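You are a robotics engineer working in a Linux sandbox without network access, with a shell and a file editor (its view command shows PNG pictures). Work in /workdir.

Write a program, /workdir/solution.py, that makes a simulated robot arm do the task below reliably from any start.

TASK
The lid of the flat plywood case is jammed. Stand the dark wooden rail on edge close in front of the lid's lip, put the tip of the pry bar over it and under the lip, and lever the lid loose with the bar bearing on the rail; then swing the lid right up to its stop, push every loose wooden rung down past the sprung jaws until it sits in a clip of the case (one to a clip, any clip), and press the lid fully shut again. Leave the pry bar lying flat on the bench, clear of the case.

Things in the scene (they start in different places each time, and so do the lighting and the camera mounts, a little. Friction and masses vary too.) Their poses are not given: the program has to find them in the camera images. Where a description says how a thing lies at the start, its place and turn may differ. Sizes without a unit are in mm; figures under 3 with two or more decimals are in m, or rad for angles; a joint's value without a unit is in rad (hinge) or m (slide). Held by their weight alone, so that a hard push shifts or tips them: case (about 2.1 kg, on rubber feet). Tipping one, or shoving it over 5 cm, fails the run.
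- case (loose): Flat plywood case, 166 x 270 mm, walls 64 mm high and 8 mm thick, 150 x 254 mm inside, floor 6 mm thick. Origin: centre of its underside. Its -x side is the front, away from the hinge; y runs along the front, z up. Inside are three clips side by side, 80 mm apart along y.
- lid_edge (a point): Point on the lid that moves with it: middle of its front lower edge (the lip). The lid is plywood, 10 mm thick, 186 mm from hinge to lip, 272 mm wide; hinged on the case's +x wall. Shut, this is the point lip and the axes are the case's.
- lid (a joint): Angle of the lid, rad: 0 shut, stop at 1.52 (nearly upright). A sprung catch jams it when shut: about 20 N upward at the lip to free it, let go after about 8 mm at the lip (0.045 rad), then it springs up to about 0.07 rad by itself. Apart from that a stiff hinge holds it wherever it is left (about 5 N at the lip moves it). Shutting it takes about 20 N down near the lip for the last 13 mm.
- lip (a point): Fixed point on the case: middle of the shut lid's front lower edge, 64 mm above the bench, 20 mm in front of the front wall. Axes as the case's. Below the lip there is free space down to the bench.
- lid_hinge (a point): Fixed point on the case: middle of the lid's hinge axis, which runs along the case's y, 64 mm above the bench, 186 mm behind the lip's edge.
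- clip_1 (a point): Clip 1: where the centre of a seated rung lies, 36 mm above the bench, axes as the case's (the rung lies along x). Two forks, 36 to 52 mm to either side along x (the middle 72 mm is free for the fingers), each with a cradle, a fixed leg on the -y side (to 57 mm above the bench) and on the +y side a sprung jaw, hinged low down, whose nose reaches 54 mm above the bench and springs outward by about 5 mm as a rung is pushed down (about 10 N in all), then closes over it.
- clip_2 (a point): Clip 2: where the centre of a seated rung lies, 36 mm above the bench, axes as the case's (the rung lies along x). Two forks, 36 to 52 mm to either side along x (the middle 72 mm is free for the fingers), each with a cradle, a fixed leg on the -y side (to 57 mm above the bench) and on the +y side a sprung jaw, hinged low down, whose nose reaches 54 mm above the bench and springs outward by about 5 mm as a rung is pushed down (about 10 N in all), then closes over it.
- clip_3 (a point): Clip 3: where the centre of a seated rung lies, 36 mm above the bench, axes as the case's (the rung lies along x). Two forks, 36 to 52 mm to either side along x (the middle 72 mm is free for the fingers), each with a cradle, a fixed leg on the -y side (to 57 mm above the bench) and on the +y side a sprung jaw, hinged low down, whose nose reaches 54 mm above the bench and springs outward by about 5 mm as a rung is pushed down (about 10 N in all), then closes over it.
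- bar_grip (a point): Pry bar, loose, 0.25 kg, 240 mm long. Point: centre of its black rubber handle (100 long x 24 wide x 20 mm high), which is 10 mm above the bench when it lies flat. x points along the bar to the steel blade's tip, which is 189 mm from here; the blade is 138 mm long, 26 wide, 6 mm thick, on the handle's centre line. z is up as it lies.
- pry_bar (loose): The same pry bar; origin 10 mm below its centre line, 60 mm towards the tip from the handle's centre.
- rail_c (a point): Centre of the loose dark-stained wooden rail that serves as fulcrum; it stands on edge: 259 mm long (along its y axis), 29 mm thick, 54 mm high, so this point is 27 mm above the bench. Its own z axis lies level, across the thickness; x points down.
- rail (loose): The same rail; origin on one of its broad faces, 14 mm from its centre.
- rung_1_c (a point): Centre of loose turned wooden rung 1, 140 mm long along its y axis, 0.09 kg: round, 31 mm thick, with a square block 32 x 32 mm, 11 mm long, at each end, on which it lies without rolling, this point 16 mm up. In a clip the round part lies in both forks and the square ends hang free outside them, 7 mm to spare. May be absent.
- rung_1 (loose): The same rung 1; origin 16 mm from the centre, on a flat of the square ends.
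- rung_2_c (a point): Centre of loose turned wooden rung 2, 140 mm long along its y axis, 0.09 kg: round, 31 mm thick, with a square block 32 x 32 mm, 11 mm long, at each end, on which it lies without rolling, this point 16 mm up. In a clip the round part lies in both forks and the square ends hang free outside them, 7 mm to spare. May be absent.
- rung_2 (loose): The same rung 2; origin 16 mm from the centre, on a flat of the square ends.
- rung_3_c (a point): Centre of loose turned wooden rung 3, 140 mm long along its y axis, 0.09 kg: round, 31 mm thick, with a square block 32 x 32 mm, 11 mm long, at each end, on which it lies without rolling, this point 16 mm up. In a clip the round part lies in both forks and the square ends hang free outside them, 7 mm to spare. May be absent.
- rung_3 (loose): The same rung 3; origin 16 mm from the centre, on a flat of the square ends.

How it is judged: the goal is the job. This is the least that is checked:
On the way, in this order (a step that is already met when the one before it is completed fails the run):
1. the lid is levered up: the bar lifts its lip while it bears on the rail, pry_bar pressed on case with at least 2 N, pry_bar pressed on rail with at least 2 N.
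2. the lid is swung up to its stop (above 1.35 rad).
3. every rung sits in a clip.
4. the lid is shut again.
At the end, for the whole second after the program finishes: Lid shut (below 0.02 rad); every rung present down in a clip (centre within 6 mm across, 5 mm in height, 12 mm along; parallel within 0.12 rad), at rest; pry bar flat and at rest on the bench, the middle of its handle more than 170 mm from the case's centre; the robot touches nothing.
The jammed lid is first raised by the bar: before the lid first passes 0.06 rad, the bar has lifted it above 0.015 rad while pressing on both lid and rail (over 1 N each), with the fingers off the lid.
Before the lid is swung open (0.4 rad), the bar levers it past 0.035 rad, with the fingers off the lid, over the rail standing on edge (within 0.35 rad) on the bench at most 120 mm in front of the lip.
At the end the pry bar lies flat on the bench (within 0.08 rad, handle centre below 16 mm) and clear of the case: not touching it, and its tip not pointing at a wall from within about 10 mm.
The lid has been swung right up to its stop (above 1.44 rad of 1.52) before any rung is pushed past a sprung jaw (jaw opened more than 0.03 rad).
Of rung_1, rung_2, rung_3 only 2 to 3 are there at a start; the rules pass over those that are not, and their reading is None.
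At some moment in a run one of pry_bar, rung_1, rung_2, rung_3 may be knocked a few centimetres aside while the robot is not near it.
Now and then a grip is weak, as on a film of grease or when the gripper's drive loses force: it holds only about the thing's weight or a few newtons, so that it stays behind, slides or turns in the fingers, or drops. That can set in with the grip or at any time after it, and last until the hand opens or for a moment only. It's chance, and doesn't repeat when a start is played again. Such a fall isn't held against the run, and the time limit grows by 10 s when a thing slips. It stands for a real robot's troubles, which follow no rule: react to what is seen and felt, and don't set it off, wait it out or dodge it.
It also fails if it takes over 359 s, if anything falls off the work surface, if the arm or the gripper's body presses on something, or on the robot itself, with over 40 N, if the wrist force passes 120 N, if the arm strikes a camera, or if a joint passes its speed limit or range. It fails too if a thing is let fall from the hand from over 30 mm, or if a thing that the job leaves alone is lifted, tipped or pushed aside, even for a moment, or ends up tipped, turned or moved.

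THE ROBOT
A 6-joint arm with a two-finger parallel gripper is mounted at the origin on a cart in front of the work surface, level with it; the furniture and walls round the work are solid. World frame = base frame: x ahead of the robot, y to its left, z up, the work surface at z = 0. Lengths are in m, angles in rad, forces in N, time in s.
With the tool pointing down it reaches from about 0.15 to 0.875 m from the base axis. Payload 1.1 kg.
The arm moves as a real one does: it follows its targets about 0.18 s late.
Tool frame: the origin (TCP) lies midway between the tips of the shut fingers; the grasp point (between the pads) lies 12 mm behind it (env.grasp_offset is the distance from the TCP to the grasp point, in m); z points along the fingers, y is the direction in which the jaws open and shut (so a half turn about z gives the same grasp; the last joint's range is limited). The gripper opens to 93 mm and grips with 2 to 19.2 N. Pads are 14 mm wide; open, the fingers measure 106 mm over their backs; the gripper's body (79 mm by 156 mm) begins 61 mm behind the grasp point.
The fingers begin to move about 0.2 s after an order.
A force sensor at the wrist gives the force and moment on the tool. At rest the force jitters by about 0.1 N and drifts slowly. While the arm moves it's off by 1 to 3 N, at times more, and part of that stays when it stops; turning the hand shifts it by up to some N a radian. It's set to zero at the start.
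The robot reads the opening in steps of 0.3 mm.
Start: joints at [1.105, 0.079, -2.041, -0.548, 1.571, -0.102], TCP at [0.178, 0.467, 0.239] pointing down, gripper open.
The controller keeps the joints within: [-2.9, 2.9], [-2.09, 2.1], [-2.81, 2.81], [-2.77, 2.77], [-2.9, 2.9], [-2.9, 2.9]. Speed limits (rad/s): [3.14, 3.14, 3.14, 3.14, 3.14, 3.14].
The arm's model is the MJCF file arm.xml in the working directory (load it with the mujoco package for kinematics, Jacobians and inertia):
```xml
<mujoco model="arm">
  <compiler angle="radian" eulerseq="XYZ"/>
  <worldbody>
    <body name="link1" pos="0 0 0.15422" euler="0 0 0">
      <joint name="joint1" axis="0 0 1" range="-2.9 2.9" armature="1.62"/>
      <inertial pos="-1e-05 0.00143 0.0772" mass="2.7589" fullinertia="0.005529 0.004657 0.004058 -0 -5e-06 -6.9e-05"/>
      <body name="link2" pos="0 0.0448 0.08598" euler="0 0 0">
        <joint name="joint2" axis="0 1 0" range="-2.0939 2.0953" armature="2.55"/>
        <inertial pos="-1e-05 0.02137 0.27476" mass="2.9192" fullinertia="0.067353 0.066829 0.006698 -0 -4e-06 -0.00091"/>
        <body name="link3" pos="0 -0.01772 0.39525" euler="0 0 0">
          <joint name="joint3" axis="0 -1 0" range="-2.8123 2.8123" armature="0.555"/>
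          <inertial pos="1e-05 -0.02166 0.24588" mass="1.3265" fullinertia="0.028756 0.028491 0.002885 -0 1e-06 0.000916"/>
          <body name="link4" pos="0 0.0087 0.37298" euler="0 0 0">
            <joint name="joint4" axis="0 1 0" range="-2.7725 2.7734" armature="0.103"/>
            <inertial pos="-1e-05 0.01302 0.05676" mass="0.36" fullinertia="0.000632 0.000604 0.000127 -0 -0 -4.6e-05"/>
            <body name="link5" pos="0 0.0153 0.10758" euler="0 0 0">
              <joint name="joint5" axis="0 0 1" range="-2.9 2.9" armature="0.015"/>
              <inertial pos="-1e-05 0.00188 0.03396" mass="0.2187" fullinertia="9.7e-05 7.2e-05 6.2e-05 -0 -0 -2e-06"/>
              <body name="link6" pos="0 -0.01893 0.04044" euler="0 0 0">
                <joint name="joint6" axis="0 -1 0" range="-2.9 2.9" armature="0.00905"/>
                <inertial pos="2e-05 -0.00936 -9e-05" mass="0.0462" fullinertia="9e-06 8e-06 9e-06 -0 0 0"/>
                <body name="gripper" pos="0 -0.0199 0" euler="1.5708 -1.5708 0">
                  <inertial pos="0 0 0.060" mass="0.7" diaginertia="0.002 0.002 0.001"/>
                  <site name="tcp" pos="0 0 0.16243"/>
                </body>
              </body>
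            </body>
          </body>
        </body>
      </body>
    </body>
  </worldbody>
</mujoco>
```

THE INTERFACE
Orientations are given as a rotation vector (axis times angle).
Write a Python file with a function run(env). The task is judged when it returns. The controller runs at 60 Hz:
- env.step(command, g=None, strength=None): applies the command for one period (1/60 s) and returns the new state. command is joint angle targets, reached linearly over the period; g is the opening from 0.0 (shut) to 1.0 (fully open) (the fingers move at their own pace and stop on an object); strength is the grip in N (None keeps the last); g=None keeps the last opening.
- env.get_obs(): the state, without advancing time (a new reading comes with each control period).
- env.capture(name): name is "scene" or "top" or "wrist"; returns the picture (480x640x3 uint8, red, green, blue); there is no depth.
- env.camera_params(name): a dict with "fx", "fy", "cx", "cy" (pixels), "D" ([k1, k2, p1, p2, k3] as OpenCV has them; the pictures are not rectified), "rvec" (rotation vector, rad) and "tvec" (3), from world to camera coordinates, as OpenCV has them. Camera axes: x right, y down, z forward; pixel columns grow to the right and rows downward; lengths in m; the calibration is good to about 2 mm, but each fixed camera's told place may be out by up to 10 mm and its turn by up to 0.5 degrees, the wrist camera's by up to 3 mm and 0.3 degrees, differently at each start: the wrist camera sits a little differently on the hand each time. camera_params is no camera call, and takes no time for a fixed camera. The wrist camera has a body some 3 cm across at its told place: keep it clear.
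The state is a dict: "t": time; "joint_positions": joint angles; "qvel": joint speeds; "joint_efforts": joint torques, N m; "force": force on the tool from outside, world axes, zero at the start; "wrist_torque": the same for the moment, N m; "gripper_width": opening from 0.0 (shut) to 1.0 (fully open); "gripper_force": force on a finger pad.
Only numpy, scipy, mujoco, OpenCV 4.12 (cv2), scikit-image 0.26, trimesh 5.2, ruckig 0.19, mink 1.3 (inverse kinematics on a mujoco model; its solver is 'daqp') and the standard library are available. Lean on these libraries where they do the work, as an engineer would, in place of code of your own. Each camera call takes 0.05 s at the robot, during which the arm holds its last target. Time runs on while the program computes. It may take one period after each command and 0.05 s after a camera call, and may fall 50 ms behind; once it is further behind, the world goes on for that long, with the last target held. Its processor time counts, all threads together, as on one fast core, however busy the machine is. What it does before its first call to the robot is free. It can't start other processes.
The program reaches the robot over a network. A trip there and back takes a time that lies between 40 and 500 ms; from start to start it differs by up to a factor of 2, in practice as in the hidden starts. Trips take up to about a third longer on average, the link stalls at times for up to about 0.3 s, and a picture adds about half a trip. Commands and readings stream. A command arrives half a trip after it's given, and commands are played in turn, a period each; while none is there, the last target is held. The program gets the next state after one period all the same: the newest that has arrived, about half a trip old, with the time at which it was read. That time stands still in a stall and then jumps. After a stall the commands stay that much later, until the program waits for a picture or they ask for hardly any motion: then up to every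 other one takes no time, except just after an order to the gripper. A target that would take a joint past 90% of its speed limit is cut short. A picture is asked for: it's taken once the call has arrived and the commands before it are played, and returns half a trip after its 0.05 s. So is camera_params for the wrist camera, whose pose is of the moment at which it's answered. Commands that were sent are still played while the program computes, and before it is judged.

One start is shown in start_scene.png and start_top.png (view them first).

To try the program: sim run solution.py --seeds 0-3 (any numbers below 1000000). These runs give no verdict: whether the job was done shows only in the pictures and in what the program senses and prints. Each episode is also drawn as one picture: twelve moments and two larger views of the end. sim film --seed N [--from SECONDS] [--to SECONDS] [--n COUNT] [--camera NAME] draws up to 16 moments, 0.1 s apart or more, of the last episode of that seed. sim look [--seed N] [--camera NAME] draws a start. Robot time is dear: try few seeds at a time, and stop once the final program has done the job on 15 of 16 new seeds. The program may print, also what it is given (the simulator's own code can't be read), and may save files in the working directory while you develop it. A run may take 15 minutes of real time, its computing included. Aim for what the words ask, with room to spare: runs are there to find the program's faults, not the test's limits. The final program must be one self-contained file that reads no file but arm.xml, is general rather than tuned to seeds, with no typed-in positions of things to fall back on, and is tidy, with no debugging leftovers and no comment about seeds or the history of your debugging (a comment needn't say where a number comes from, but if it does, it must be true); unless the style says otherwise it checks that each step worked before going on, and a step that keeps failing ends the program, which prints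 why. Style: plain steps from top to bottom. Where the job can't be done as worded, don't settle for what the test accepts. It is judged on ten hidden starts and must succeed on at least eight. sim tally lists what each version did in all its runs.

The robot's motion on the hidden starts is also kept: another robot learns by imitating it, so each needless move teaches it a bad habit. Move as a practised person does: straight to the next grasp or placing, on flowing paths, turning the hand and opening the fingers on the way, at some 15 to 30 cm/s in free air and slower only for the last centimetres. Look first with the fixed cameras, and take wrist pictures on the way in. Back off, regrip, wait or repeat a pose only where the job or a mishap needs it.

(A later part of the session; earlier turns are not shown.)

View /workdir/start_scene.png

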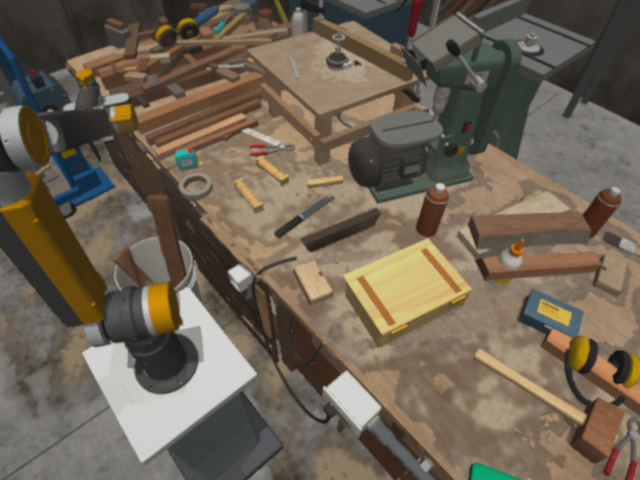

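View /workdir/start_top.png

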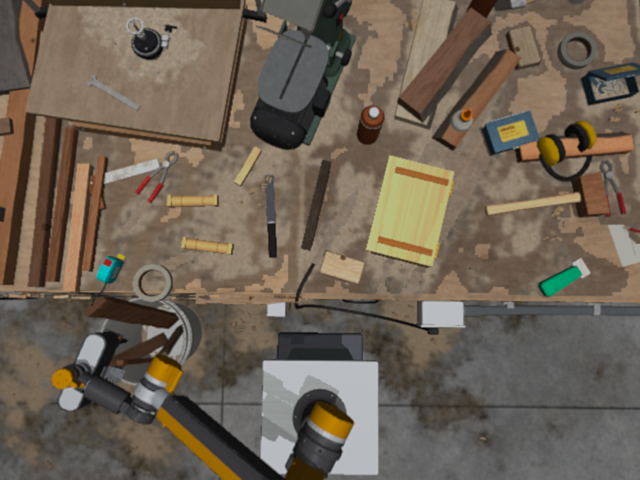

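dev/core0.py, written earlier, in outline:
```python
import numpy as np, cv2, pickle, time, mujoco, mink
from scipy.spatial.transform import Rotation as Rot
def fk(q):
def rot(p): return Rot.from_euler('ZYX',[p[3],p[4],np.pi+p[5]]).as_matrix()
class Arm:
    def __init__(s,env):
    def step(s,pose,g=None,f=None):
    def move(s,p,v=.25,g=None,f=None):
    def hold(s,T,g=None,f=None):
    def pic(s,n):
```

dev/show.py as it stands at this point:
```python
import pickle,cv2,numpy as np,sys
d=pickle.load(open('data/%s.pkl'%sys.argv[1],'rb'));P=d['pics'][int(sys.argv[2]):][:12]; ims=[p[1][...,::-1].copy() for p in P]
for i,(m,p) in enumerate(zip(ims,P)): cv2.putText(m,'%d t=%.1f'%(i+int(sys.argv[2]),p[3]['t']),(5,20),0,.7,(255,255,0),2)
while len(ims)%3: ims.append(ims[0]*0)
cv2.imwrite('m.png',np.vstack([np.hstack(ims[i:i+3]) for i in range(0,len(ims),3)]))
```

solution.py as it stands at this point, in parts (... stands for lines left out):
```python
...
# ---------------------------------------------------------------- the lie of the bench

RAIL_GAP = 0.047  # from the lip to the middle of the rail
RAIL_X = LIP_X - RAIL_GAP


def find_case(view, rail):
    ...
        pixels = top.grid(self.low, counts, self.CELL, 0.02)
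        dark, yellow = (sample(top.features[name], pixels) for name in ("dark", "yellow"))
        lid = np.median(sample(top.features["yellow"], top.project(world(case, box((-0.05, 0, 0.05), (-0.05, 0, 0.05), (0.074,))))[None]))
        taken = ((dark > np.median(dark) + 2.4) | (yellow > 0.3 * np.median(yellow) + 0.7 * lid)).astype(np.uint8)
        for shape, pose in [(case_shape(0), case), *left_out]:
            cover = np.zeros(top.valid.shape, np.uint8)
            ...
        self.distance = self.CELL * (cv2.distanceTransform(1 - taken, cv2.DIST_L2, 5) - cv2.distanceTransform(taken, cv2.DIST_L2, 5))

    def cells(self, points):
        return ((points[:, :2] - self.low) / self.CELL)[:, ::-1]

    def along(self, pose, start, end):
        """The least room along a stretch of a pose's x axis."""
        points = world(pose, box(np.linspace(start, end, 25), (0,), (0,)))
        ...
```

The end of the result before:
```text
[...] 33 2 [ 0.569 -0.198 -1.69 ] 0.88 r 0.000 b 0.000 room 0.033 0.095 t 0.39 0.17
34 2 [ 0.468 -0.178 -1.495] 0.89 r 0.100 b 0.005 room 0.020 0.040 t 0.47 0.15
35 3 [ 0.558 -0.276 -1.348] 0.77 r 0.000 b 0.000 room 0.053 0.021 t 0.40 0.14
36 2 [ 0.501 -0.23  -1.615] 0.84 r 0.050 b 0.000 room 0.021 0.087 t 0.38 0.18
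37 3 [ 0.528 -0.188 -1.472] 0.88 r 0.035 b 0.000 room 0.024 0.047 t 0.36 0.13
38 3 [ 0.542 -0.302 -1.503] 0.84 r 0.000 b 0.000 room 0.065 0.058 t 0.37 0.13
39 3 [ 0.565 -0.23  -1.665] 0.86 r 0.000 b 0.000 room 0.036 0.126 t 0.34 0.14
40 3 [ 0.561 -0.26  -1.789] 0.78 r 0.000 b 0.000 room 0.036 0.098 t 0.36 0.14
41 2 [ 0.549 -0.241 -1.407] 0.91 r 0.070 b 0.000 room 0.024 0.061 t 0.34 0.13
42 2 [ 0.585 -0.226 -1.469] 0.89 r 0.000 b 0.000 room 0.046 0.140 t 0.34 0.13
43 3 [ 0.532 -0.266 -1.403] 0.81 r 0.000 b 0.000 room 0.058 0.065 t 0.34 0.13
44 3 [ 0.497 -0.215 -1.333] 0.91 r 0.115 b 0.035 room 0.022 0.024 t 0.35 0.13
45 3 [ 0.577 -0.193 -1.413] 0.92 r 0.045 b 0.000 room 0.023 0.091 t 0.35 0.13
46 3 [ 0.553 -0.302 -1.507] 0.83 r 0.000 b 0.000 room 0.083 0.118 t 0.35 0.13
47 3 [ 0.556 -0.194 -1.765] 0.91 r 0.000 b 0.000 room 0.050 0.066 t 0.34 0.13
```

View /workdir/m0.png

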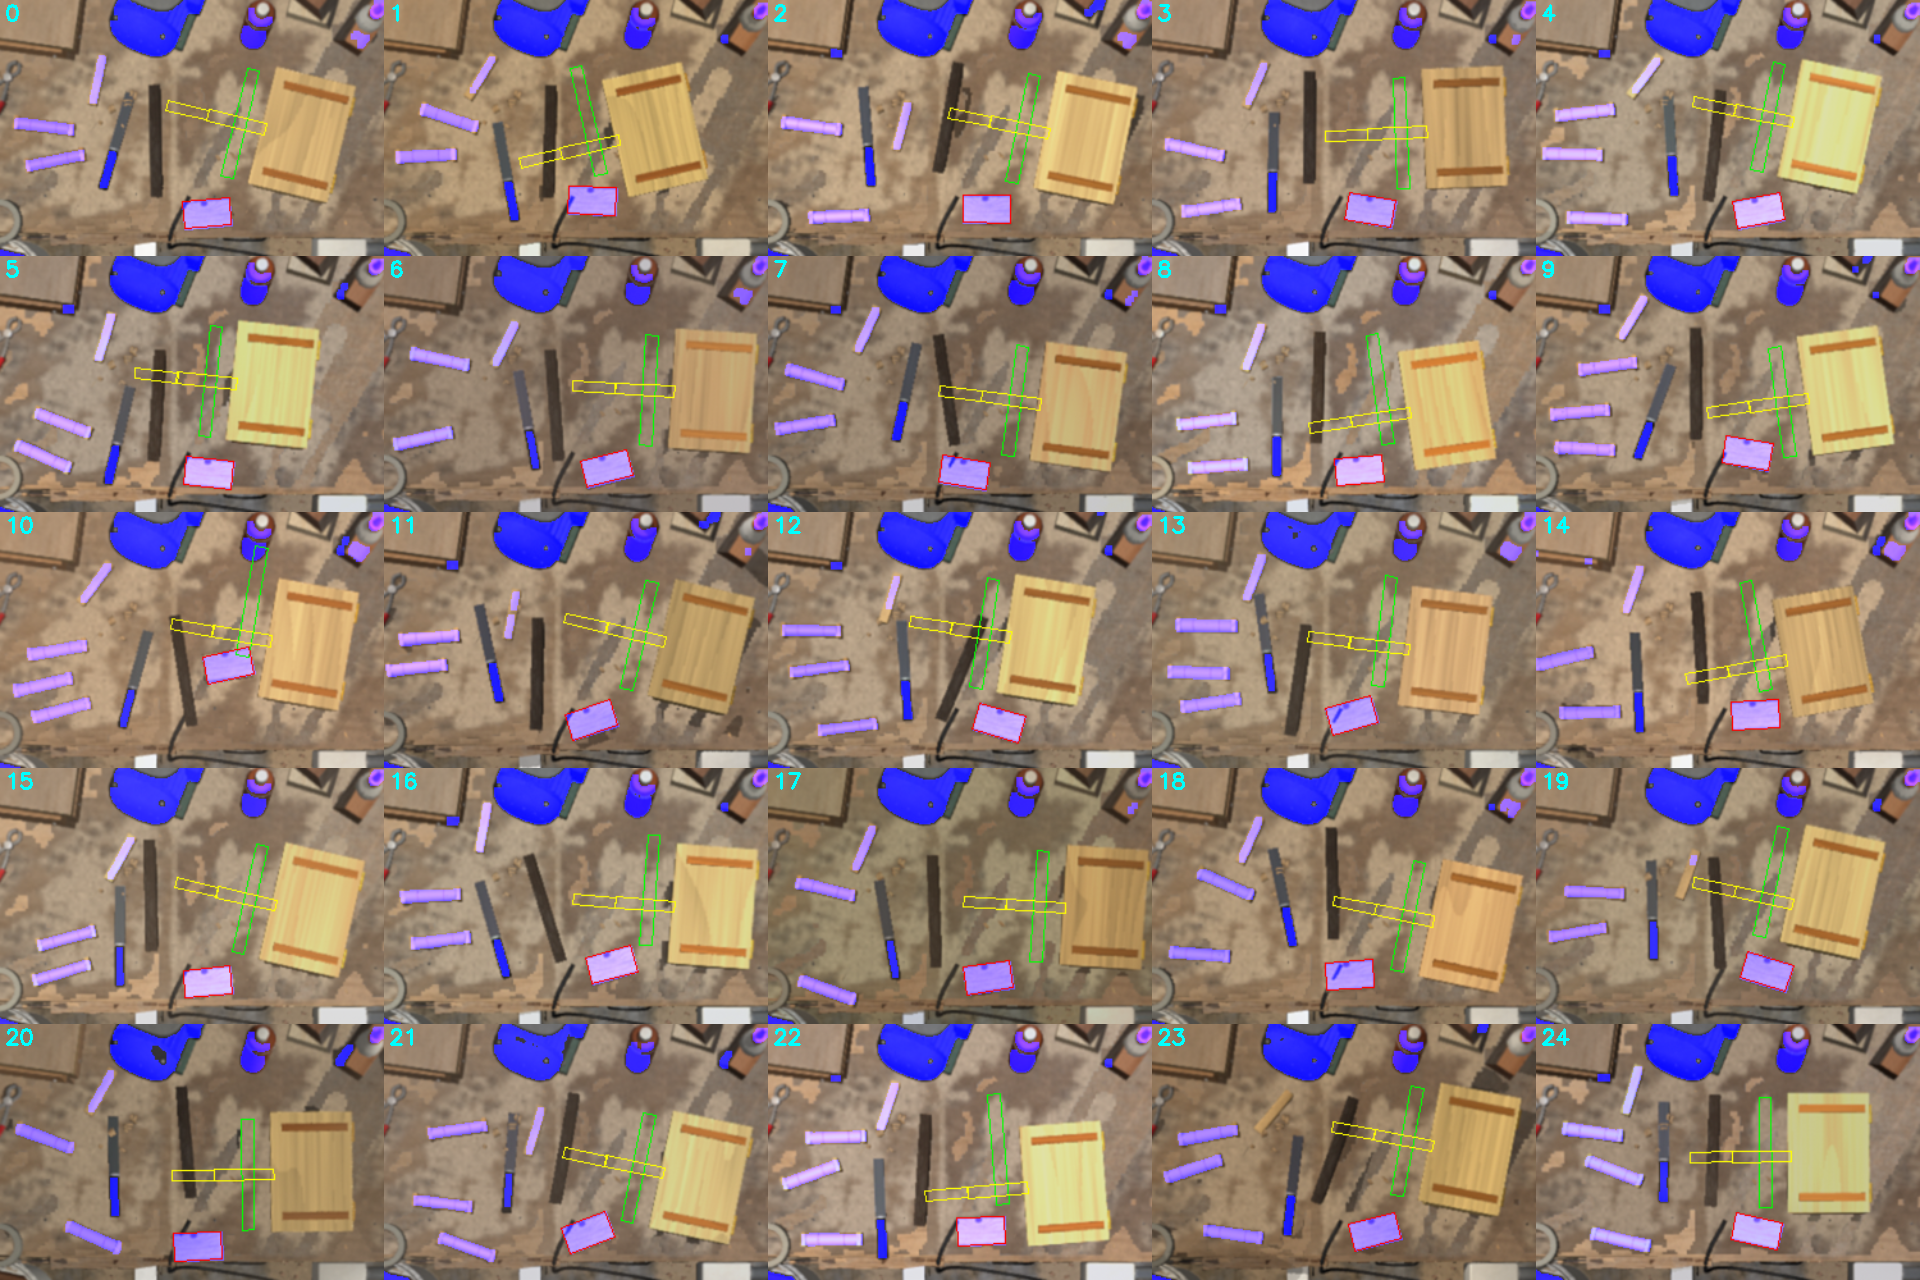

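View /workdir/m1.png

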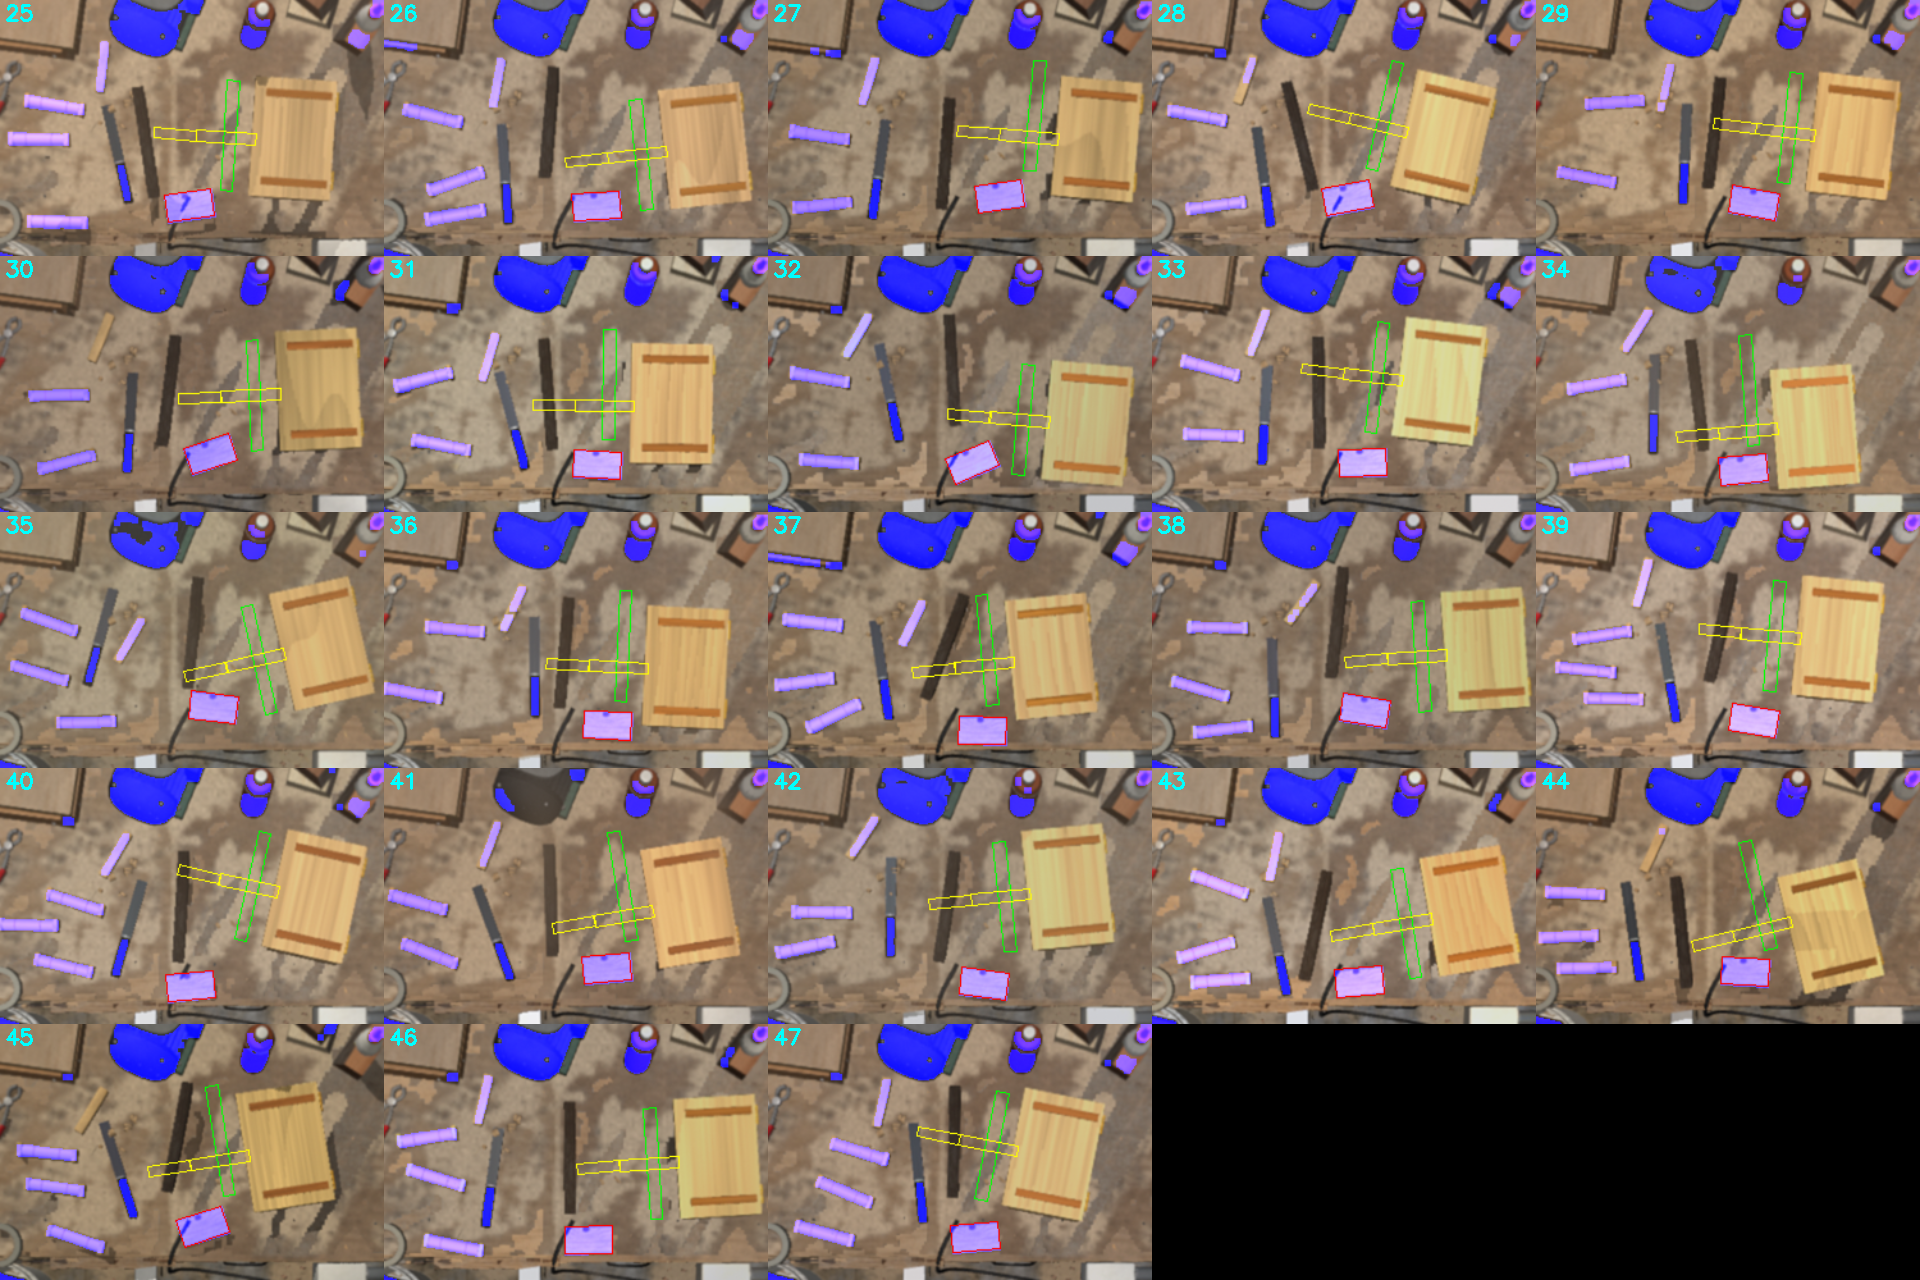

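```bash
cd /workdir; python - <<'E'
s=open('solution.py').read()
s=s[:s.index("    def along(self, pose, start, end):")]
s=s.replace("0.3 * np.median(yellow) + 0.7 * lid","0.5 * (np.median(yellow) + lid)").replace("RAIL_X = LIP_X - RAIL_GAP\n","")
s=s.replace("""        return ((points[:, :2] - self.low) / self.CELL)[:, ::-1]
""","""        return ((points[..., :2] - self.low) / self.CELL)[..., ::-1]
""")
s+='''    def least(self, points):
        """The least room in each row of points."""
        return sample(self.distance, self.cells(points)).min(1)


Plan = namedtuple("Plan", "y skew slide")  # where on the lip to pry, the bar's heading, the rail's shift from the bar


def pry_frame(case, plan):
    return beside(case, LIP_X, plan.y, plan.skew)


def rail_place(case, plan):
    return beside(pry_frame(case, plan), -RAIL_GAP, plan.slide, np.pi / 2)


def plan_lever(case, for_rail, for_bar):
    """Where to stand the rail and to pry: as near to the lip's middle and as square as the other things allow."""
    plans = box(np.linspace(-0.1, 0.1, 21), np.linspace(-0.3, 0.3, 7), np.linspace(-0.1, 0.1, 41))
    y, skew, slide = plans.T[..., None]

    def in_case(ahead, aside):
        x = LIP_X + ahead * np.cos(skew) - aside * np.sin(skew)
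        return np.stack([x, y + ahead * np.sin(skew) + aside * np.cos(skew), 0 * x], -1)

    rail, handle = in_case(-RAIL_GAP, slide + np.linspace(-0.12, 0.12, 13)), in_case(np.linspace(-0.225, -0.09, 8), 0)
    rooms = np.stack([for_rail.least(world(case, rail)) - RAIL_HALF, for_bar.least(world(case, handle)) - 0.018,
                      LIP_X - RAIL_HALF - rail[..., 0].max(1)])
    cost = 2000 * (np.maximum(0.022 - rooms, 0) ** 2).sum(0) + (np.abs(y) + np.abs(y + slide) + np.abs(skew))[:, 0]
    if rooms[:, cost.argmin()].min() < 0.003:
        raise Failure("there is no room for the rail in front of the lip")
    return Plan(*plans[cost.argmin()])


# ---------------------------------------------------------------- the steps

TRIES = 4
TIP_HALF = 0.007  # half the fingertips' width


class Scene:
    """What is known of the things on the bench."""

    def __init__(self, robot):
        top, scene = robot.look("top"), robot.look("scene")
        self.rail = next(iter(find(top, RAIL, HALF_TURN, 1, 0.5)), None)
        self.bar = next(iter(find(top, BAR, FULL_TURN, 1, 0.5)), None)
        self.case = None if self.rail is None else find_case(top, self.rail)
        self.rungs = find(top, RUNG, HALF_TURN, 4, 0.84)
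        if self.case is None or self.bar is None or not self.rungs:
            raise Failure("the top camera does not show the case, the rail, the bar and the rungs")
        scene.centre = scene.centre + np.r_[(self.case - fit(scene, placed(case_shape(0)), self.case, 0.025)[0])[:2], 0]
        known = [(RAIL, self.rail), (BAR, self.bar), (case_shape(0), self.case)]
        top.hide([1.08 * v - 0.08 * v.mean(0) for shape, pose in known for _, v in placed(shape)(pose)])
        offcut = find_offcut(top, scene, self.case)
        self.room = Room(top, self.case, offcut, known[:1])
        self.plan = plan_lever(self.case, self.room, Room(top, self.case, offcut, known[:2]))

    def correct(self, robot, shift):
        """Take out the top camera's error, as measured by the wrist camera."""
        robot.shifts["top"] += np.r_[shift, 0]
        self.room.low = self.room.low + shift
        for pose in (self.case, self.bar, *self.rungs):
            pose[:2] += shift


def raised(pose, z):
    return np.r_[pose[:2], z, pose[3:]]


def come_over(robot, shape, guess, viewpoint, way=()):
    """Move over a thing and return its pose from a wrist picture, or None. It may have been knocked aside."""
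    for _ in range(TRIES):
        robot.go(*way, Leg(viewpoint(guess)))
        pose, way = find_near(robot.look_close(), shape, guess, 0.05, 0.5), ()
        if pose is None or (np.linalg.norm(pose[:2] - guess[:2]) < 0.025 and abs(pose[2] - guess[2]) < 0.2):
            return pose
        guess = pose
    return None


def reach_down(robot, grasp):
    robot.go(Leg(raised(grasp, grasp[2] + 0.04), blend=0.03), Leg(raised(grasp, grasp[2] + 0.012), blend=0.012), Leg(grasp, SLOW))


def stand_rail(robot, scene):
    grasp_z = 0.032
    robot.opening = 0.052
    rail = come_over(robot, RAIL, scene.rail, lambda pose: hand_at(pose, 0.02, 0, 0.19))
    scene.correct(robot, (rail - scene.rail)[:2])
    reach_down(robot, hand_at(rail, 0, 0, grasp_z))
    print('rail', robot.grasp(2 * RAIL_HALF))
    place = facing(rail_place(scene.case, scene.plan), rail[2])
    swept = np.array([world(pose, box(np.linspace(-0.12, 0.12, 13), (0,), (0,))) for pose in np.linspace(rail, place, 15)])
    lift = 0.012 if scene.room.least(swept).min() > RAIL_HALF + 0.008 else 0.045
    robot.go(Leg(hand_at(rail, 0, 0, grasp_z + lift), blend=0.008), Leg(hand_at(place, 0, 0, grasp_z + lift), blend=0.015),
             Leg(hand_at(place, 0, 0, grasp_z), SLOW))
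    robot.wait(0.1)
    robot.release(0.044)
    view = robot.look_close(0)
    scene.rail, a = fit(view, placed(RAIL), place)
    case, b = fit(view, placed(case_shape(0)), scene.case, 0.012)
    print('placed', lift, scene.plan, scene.rail - place, a, case - scene.case, b)
    scene.case = case


BAR_GRASP = np.array([0.032, 0, 0.003])  # the TCP in the bar's frame: near its centre of mass
BITE = 0.013  # how far the tip goes under the lip


def lever_pose(scene, angle, back=0.0, up=0.0):
    """The hand's pose with the blade on the rail, its tip raised by the angle and drawn back along its length."""
    frame = pry_frame(scene.case, scene.plan)
    a, b = local(frame, world(scene.rail, box((-0.1, 0.1), (0,), (0,))))
    outer_edge = a[0] - a[1] * (b[0] - a[0]) / (b[1] - a[1]) - RAIL_HALF
    from_edge = [BITE - outer_edge - BAR_TIP + BAR_GRASP[0] - back, 0, BAR_GRASP[2] - 0.007]
    x, _, z = turn(0, -angle) @ from_edge + [outer_edge, 0, RAIL_TOP + up + 2 * RAIL_HALF * max(-angle, 0)]
    return hand_at(frame, x, 0, z, 0, -angle)


def lever_lid(robot, scene):
    way = [Leg(raised(robot.pose, 0.10), blend=0.04)]
    robot.opening = 0.046
    bar = come_over(robot, BAR, scene.bar, lambda pose: hand_at(pose, 0.08, 0, 0.15), way)
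    print('bar', bar - scene.bar)
    grasp = hand_at(bar, *BAR_GRASP)
    reach_down(robot, grasp)
    print(robot.grasp(0.024))
    robot.go(Leg(raised(grasp, 0.09), blend=0.025), Leg(lever_pose(scene, -0.1, 0.03, 0.018), blend=0.01))
    robot.look_close()
    robot.go(Leg(lever_pose(scene, -0.1, 0.025, 0.002), SLOW, 0.006), Leg(lever_pose(scene, -0.1, 0, 0.002), SLOW, 0.003),
             Leg([lever_pose(scene, a) for a in np.linspace(0, 0.27, 4)], 0.025))
    robot.look_close()
    robot.look('scene')
    robot.go(Leg([lever_pose(scene, a) for a in np.linspace(0.2, 0, 3)], SLOW, 0.01), Leg(lever_pose(scene, 0, 0.03, 0.004), SLOW, 0.012),
             Leg(lever_pose(scene, 0, 0.04, 0.035), blend=0.02))
    robot.look_close()
    robot.look('scene')
    robot.go(Leg(raised(grasp, 0.085), blend=0.04), Leg(raised(grasp, 0.02), blend=0.015), Leg(raised(grasp, 0.0035), SLOW))
    robot.wait(0.1)
    robot.release(0.042)
    robot.look('scene')


def lifting_pose(case, angle):
    """The hand's pose with the shut fingertips under the lip of the lid at this angle."""
    lean = np.interp(angle, (0.7, LID_STOP), (0.9, 0.5))
    slope = max(np.pi / 2 - lean - angle, 0)
    corner = on_lid(angle, [0.013 * np.cos(slope) - LID_LENGTH, -0.04, -0.013 * np.sin(slope)])
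    return hand_at(case, *(corner - TIP_HALF * np.array([np.cos(lean), 0, np.sin(lean)])), np.pi, lean)


def swing_lid_up(robot, scene):
    case = scene.case
    under = lifting_pose(case, 0.03)
    back = np.r_[turn(case[2]) @ [-0.8, 0, 0.6], 0, 0]
    robot.go(Leg(raised(robot.pose, 0.05), blend=0.02))
    robot.opening = 0.0
    robot.go(Leg(raised(robot.pose, 0.12), blend=0.05), Leg(under + 0.07 * back, blend=0.03), Leg(under + 0.025 * back, blend=0.015), Leg(under, SLOW, 0.002),
             Leg([lifting_pose(case, a) for a in np.linspace(0.1, 1.35, 14)], 0.15, 0.012), Leg(lifting_pose(case, LID_STOP + 0.01), 0.05))
    robot.wait(0.15)


RUNG_LEAN = 0.18  # keeps the wrist away from the raised lid


def rung_grasp(pose, z):
    """The hand's pose that holds a rung with this pose and height, the camera on the side of its +x end."""
    return hand_at(pose, -0.011 * np.sin(RUNG_LEAN), 0, z - 0.011, 0, RUNG_LEAN)


def clip_rung(robot, scene, guess, y, way):
    robot.opening = 0.05
    guess = facing(guess, scene.case[2] + np.pi)
    rung = come_over(robot, RUNG, guess, lambda pose: hand_at(pose, 0.015, 0, 0.12, 0, RUNG_LEAN), way)
    robot.look('top')
    print('rung', rung - guess)
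    reach_down(robot, rung_grasp(rung, RUNG_Z))
    print(robot.grasp(0.031))
    clip = beside(scene.case, 0, y, np.pi)
    robot.go(Leg(rung_grasp(rung, 0.11), blend=0.05), Leg(rung_grasp(clip, 0.11)))
    view = robot.look_close()
    case, b = fit(view, placed(case_shape(LID_STOP)), scene.case, 0.010)
    print('case', case - scene.case, b)
    scene.case = case
    clip = beside(scene.case, 0, y, np.pi)
    robot.go(Leg(rung_grasp(clip, 0.075), blend=0.01), Leg(rung_grasp(clip, CLIP_Z - 0.001), 0.04))
    robot.wait(0.3)
    robot.release(0.043)
    robot.look_close(0)


def pressing_pose(case, angle, sink=0.0):
    x, y, z = on_lid(angle, [0.022 - LID_LENGTH, 0, LID_THICKNESS - sink])
    return hand_at(case, x + TIP_HALF * min(angle / 0.3, 1), y, z, np.pi, 0)


def shut_lid(robot, scene):
    case = scene.case
    behind = pressing_pose(case, LID_STOP, -0.012)
    robot.go(Leg(raised(robot.pose, 0.12), blend=0.02))
    robot.look_close()
    robot.opening = 0.0
    robot.go(Leg(hand_at(case, 0, 0, 0.28, np.pi, 0), blend=0.03), Leg(raised(behind, 0.275), blend=0.015), Leg(behind, 0.15, 0.008),
             Leg([pressing_pose(case, a) for a in np.linspace(1.45, 0.12, 14)], 0.17, 0.01), Leg(pressing_pose(case, 0, 0.004), 0.03))
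    robot.wait(0.4)
    print('shut', robot.tool()[0], robot.force)
    robot.go(Leg(raised(robot.pose, 0.16)))
    robot.look_close()
    robot.look('scene')


def run(env):
    robot = Robot(env)
    try:
        robot.calibrate_wrist_camera()
        scene = Scene(robot)
        stand_rail(robot, scene)
        lever_lid(robot, scene)
        swing_lid_up(robot, scene)
        way = [Leg(hand_at(scene.case, 0.0, -0.04, 0.25, np.pi, 0.4), blend=0.05)]
        for guess, y in zip(scene.rungs, CLIPS_Y):
            clip_rung(robot, scene, guess, y, way)
            way = [Leg(raised(robot.pose, 0.11), blend=0.03)]
        shut_lid(robot, scene)
    except Failure as reason:
        print("Stopped:", reason)
'''
open('solution.py','w').write(s)
E
cat > dev/rec.py <<'E'


# ---- development recorder
import pickle as _pickle, hashlib as _h, traceback as _tb, sys as _sys
_run = run
class _Rec:
    def __init__(s, env): s.env=env; s.log=[]; s.pics=[]; s.views=[]
    def __getattr__(s, n): return getattr(s.env, n)
    def step(s, q, g=None, f=None):
        o=s.env.step(q,g,f); fr=_sys._getframe(1); r=fr.f_locals['self']; names=[]
        while fr and fr.f_code.co_name!='run': names.append(fr.f_code.co_name); fr=fr.f_back
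        s.log.append((r.pose.copy(),np.array(q),o,g,names[-1])); return o
    def capture(s, n):
        im=s.env.capture(n); s.pics.append([n,im,None,s.env.get_obs()]); return im
def run(env):
    rec=_Rec(env); init=View.__init__
    def hooked(v,image,params,axes,centre,hidden=()):
        rec.pics[-1][2]=(params,axes.copy(),centre.copy(),hidden); init(v,image,params,axes,centre,hidden)
    View.__init__=hooked
    global print
    import builtins
    print=lambda *a: builtins.print('%.1f'%env.get_obs()['t'],*a)
    np.set_printoptions(precision=4,suppress=True,linewidth=170)
    try: _run(rec)
    except Exception: _tb.print_exc(file=_sys.stdout)
    finally:
        View.__init__=init
        import os; n=len(os.listdir('runs')); builtins.print('saved runs/%d.pkl'%n)
        _pickle.dump(dict(log=rec.log,pics=rec.pics),open('runs/%d.pkl'%n,'wb'))
E
mkdir -p runs; cat > dev/go.sh <<'E'
cd /workdir; cat solution.py dev/rec.py > dev/recorded.py; sim run dev/recorded.py --seeds $1
E
cat > dev/plot.py <<'E'
import pickle,cv2,numpy as np,sys
sys.path.insert(0,'dev'); from core0 import fk
d=pickle.load(open('runs/%s.pkl'%sys.argv[1],'rb')); t0,t1=(float(sys.argv[2]),float(sys.argv[3])) if len(sys.argv)>2 else (0,999)
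L=[l for l in d['log'] if t0<=l[2]['t']<=t1]; t=np.array([l[2]['t'] for l in L]); F=np.array([l[2]['force'] for l in L]); P=np.array([fk(l[2]['joint_positions'])[0] for l in L])
W=np.array([l[2]['gripper_width']*93 for l in L]); G=np.array([l[2]['gripper_force'] for l in L]); C=np.array([l[0] for l in L])
k=4; V=np.r_[np.zeros(k),np.linalg.norm(P[k:]-P[:-k],axis=1)/np.maximum(t[k:]-t[:-k],.03)]
rows=[]
for name,ys,step in [('force',F.T,5),('z mm / cmd',[P[:,2]*1e3,C[:,2]*1e3],20),('speed cm/s',[V*100],10),('width, grip',[W,G],10)]:
    im=np.full((300,1900,3),255,np.uint8); lo,hi=np.min(ys)-1,np.max(ys)+1; X=lambda a:(40+(a-t[0])/(t[-1]-t[0])*1850); Y=lambda a:(290-(a-lo)/(hi-lo)*280)
    for y in np.arange(np.ceil(lo/step)*step,hi,step): cv2.line(im,(40,int(Y(y))),(1900,int(Y(y))),(220,)*3); cv2.putText(im,'%d'%y,(0,int(Y(y))+4),0,.4,(0,0,0))
    for x in np.arange(np.ceil(t[0]),t[-1],1 if t[-1]-t[0]<30 else 2): cv2.line(im,(int(X(x)),0),(int(X(x)),300),(220,)*3); cv2.putText(im,'%d'%x,(int(X(x)),296),0,.4,(0,0,0))
    for y,c in zip(ys,[(0,0,255),(0,160,0),(255,0,0)]): cv2.polylines(im,[np.c_[X(t),Y(y)].astype(np.int32)],False,c,1,16)
    cv2.putText(im,name,(50,15),0,.5,(0,0,0)); rows.append(im)
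cv2.imwrite('plot.png',np.vstack(rows))
E
cat > dev/show.py <<'E'
import pickle,cv2,numpy as np,sys
d=pickle.load(open('runs/%s.pkl'%sys.argv[1],'rb')); a=int(sys.argv[2]); P=d['pics'][a:][:int(sys.argv[3]) if len(sys.argv)>3 else 12]; ims=[p[1][...,::-1].copy() for p in P]
for i,(m,p) in enumerate(zip(ims,P)): cv2.putText(m,'%d t=%.1f'%(i+a,p[3]['t']),(5,20),0,.7,(255,255,0),2)
while len(ims)%3: ims.append(ims[0]*0)
cv2.imwrite('m.png',np.vstack([np.hstack(ims[i:i+3]) for i in range(0,len(ims),3)]))
E
sh dev/go.sh 0; python dev/plot.py 0; python dev/show.py 0 3
```

View /workdir/plot.png

View /workdir/m.png

```text
seed 0: ran (60.63 s, 0.6 s of it while the program computed)
  peaks (forces smoothed over 0.04 s; joint_speed as a share of its limit): {'wrist_N': 33.89, 'joint_speed': 0.57}
  printed:
    6.0 rail True
    8.2 placed 0.012 Plan(y=np.float64(0.0), skew=np.float64(0.0), slide=np.float64(0.0)) [ 0.0001  0.001  -0.0138] 0.772595317547138 [0.0002 0.0008 0.0062] 1.0
    10.6 bar [-0.001   0.0007  0.0018]
    12.3 True
    32.6 rung [-0.0016 -0.002   0.0036]
    34.1 True
    37.5 case [ 0.0012 -0.0009 -0.0023] 1.0
    43.9 rung [-0.002  -0.004   0.0018]
    45.5 True
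    49.0 case [-0.0014  0.0003  0.0012] 1.0
    57.5 shut [ 0.5703 -0.1654  0.0735] [-17.7142   3.8767  22.9091]
    saved runs/0.pkl
seed 0 drawn, picture: /workdir/pics/film_5_0.png
1 run
```

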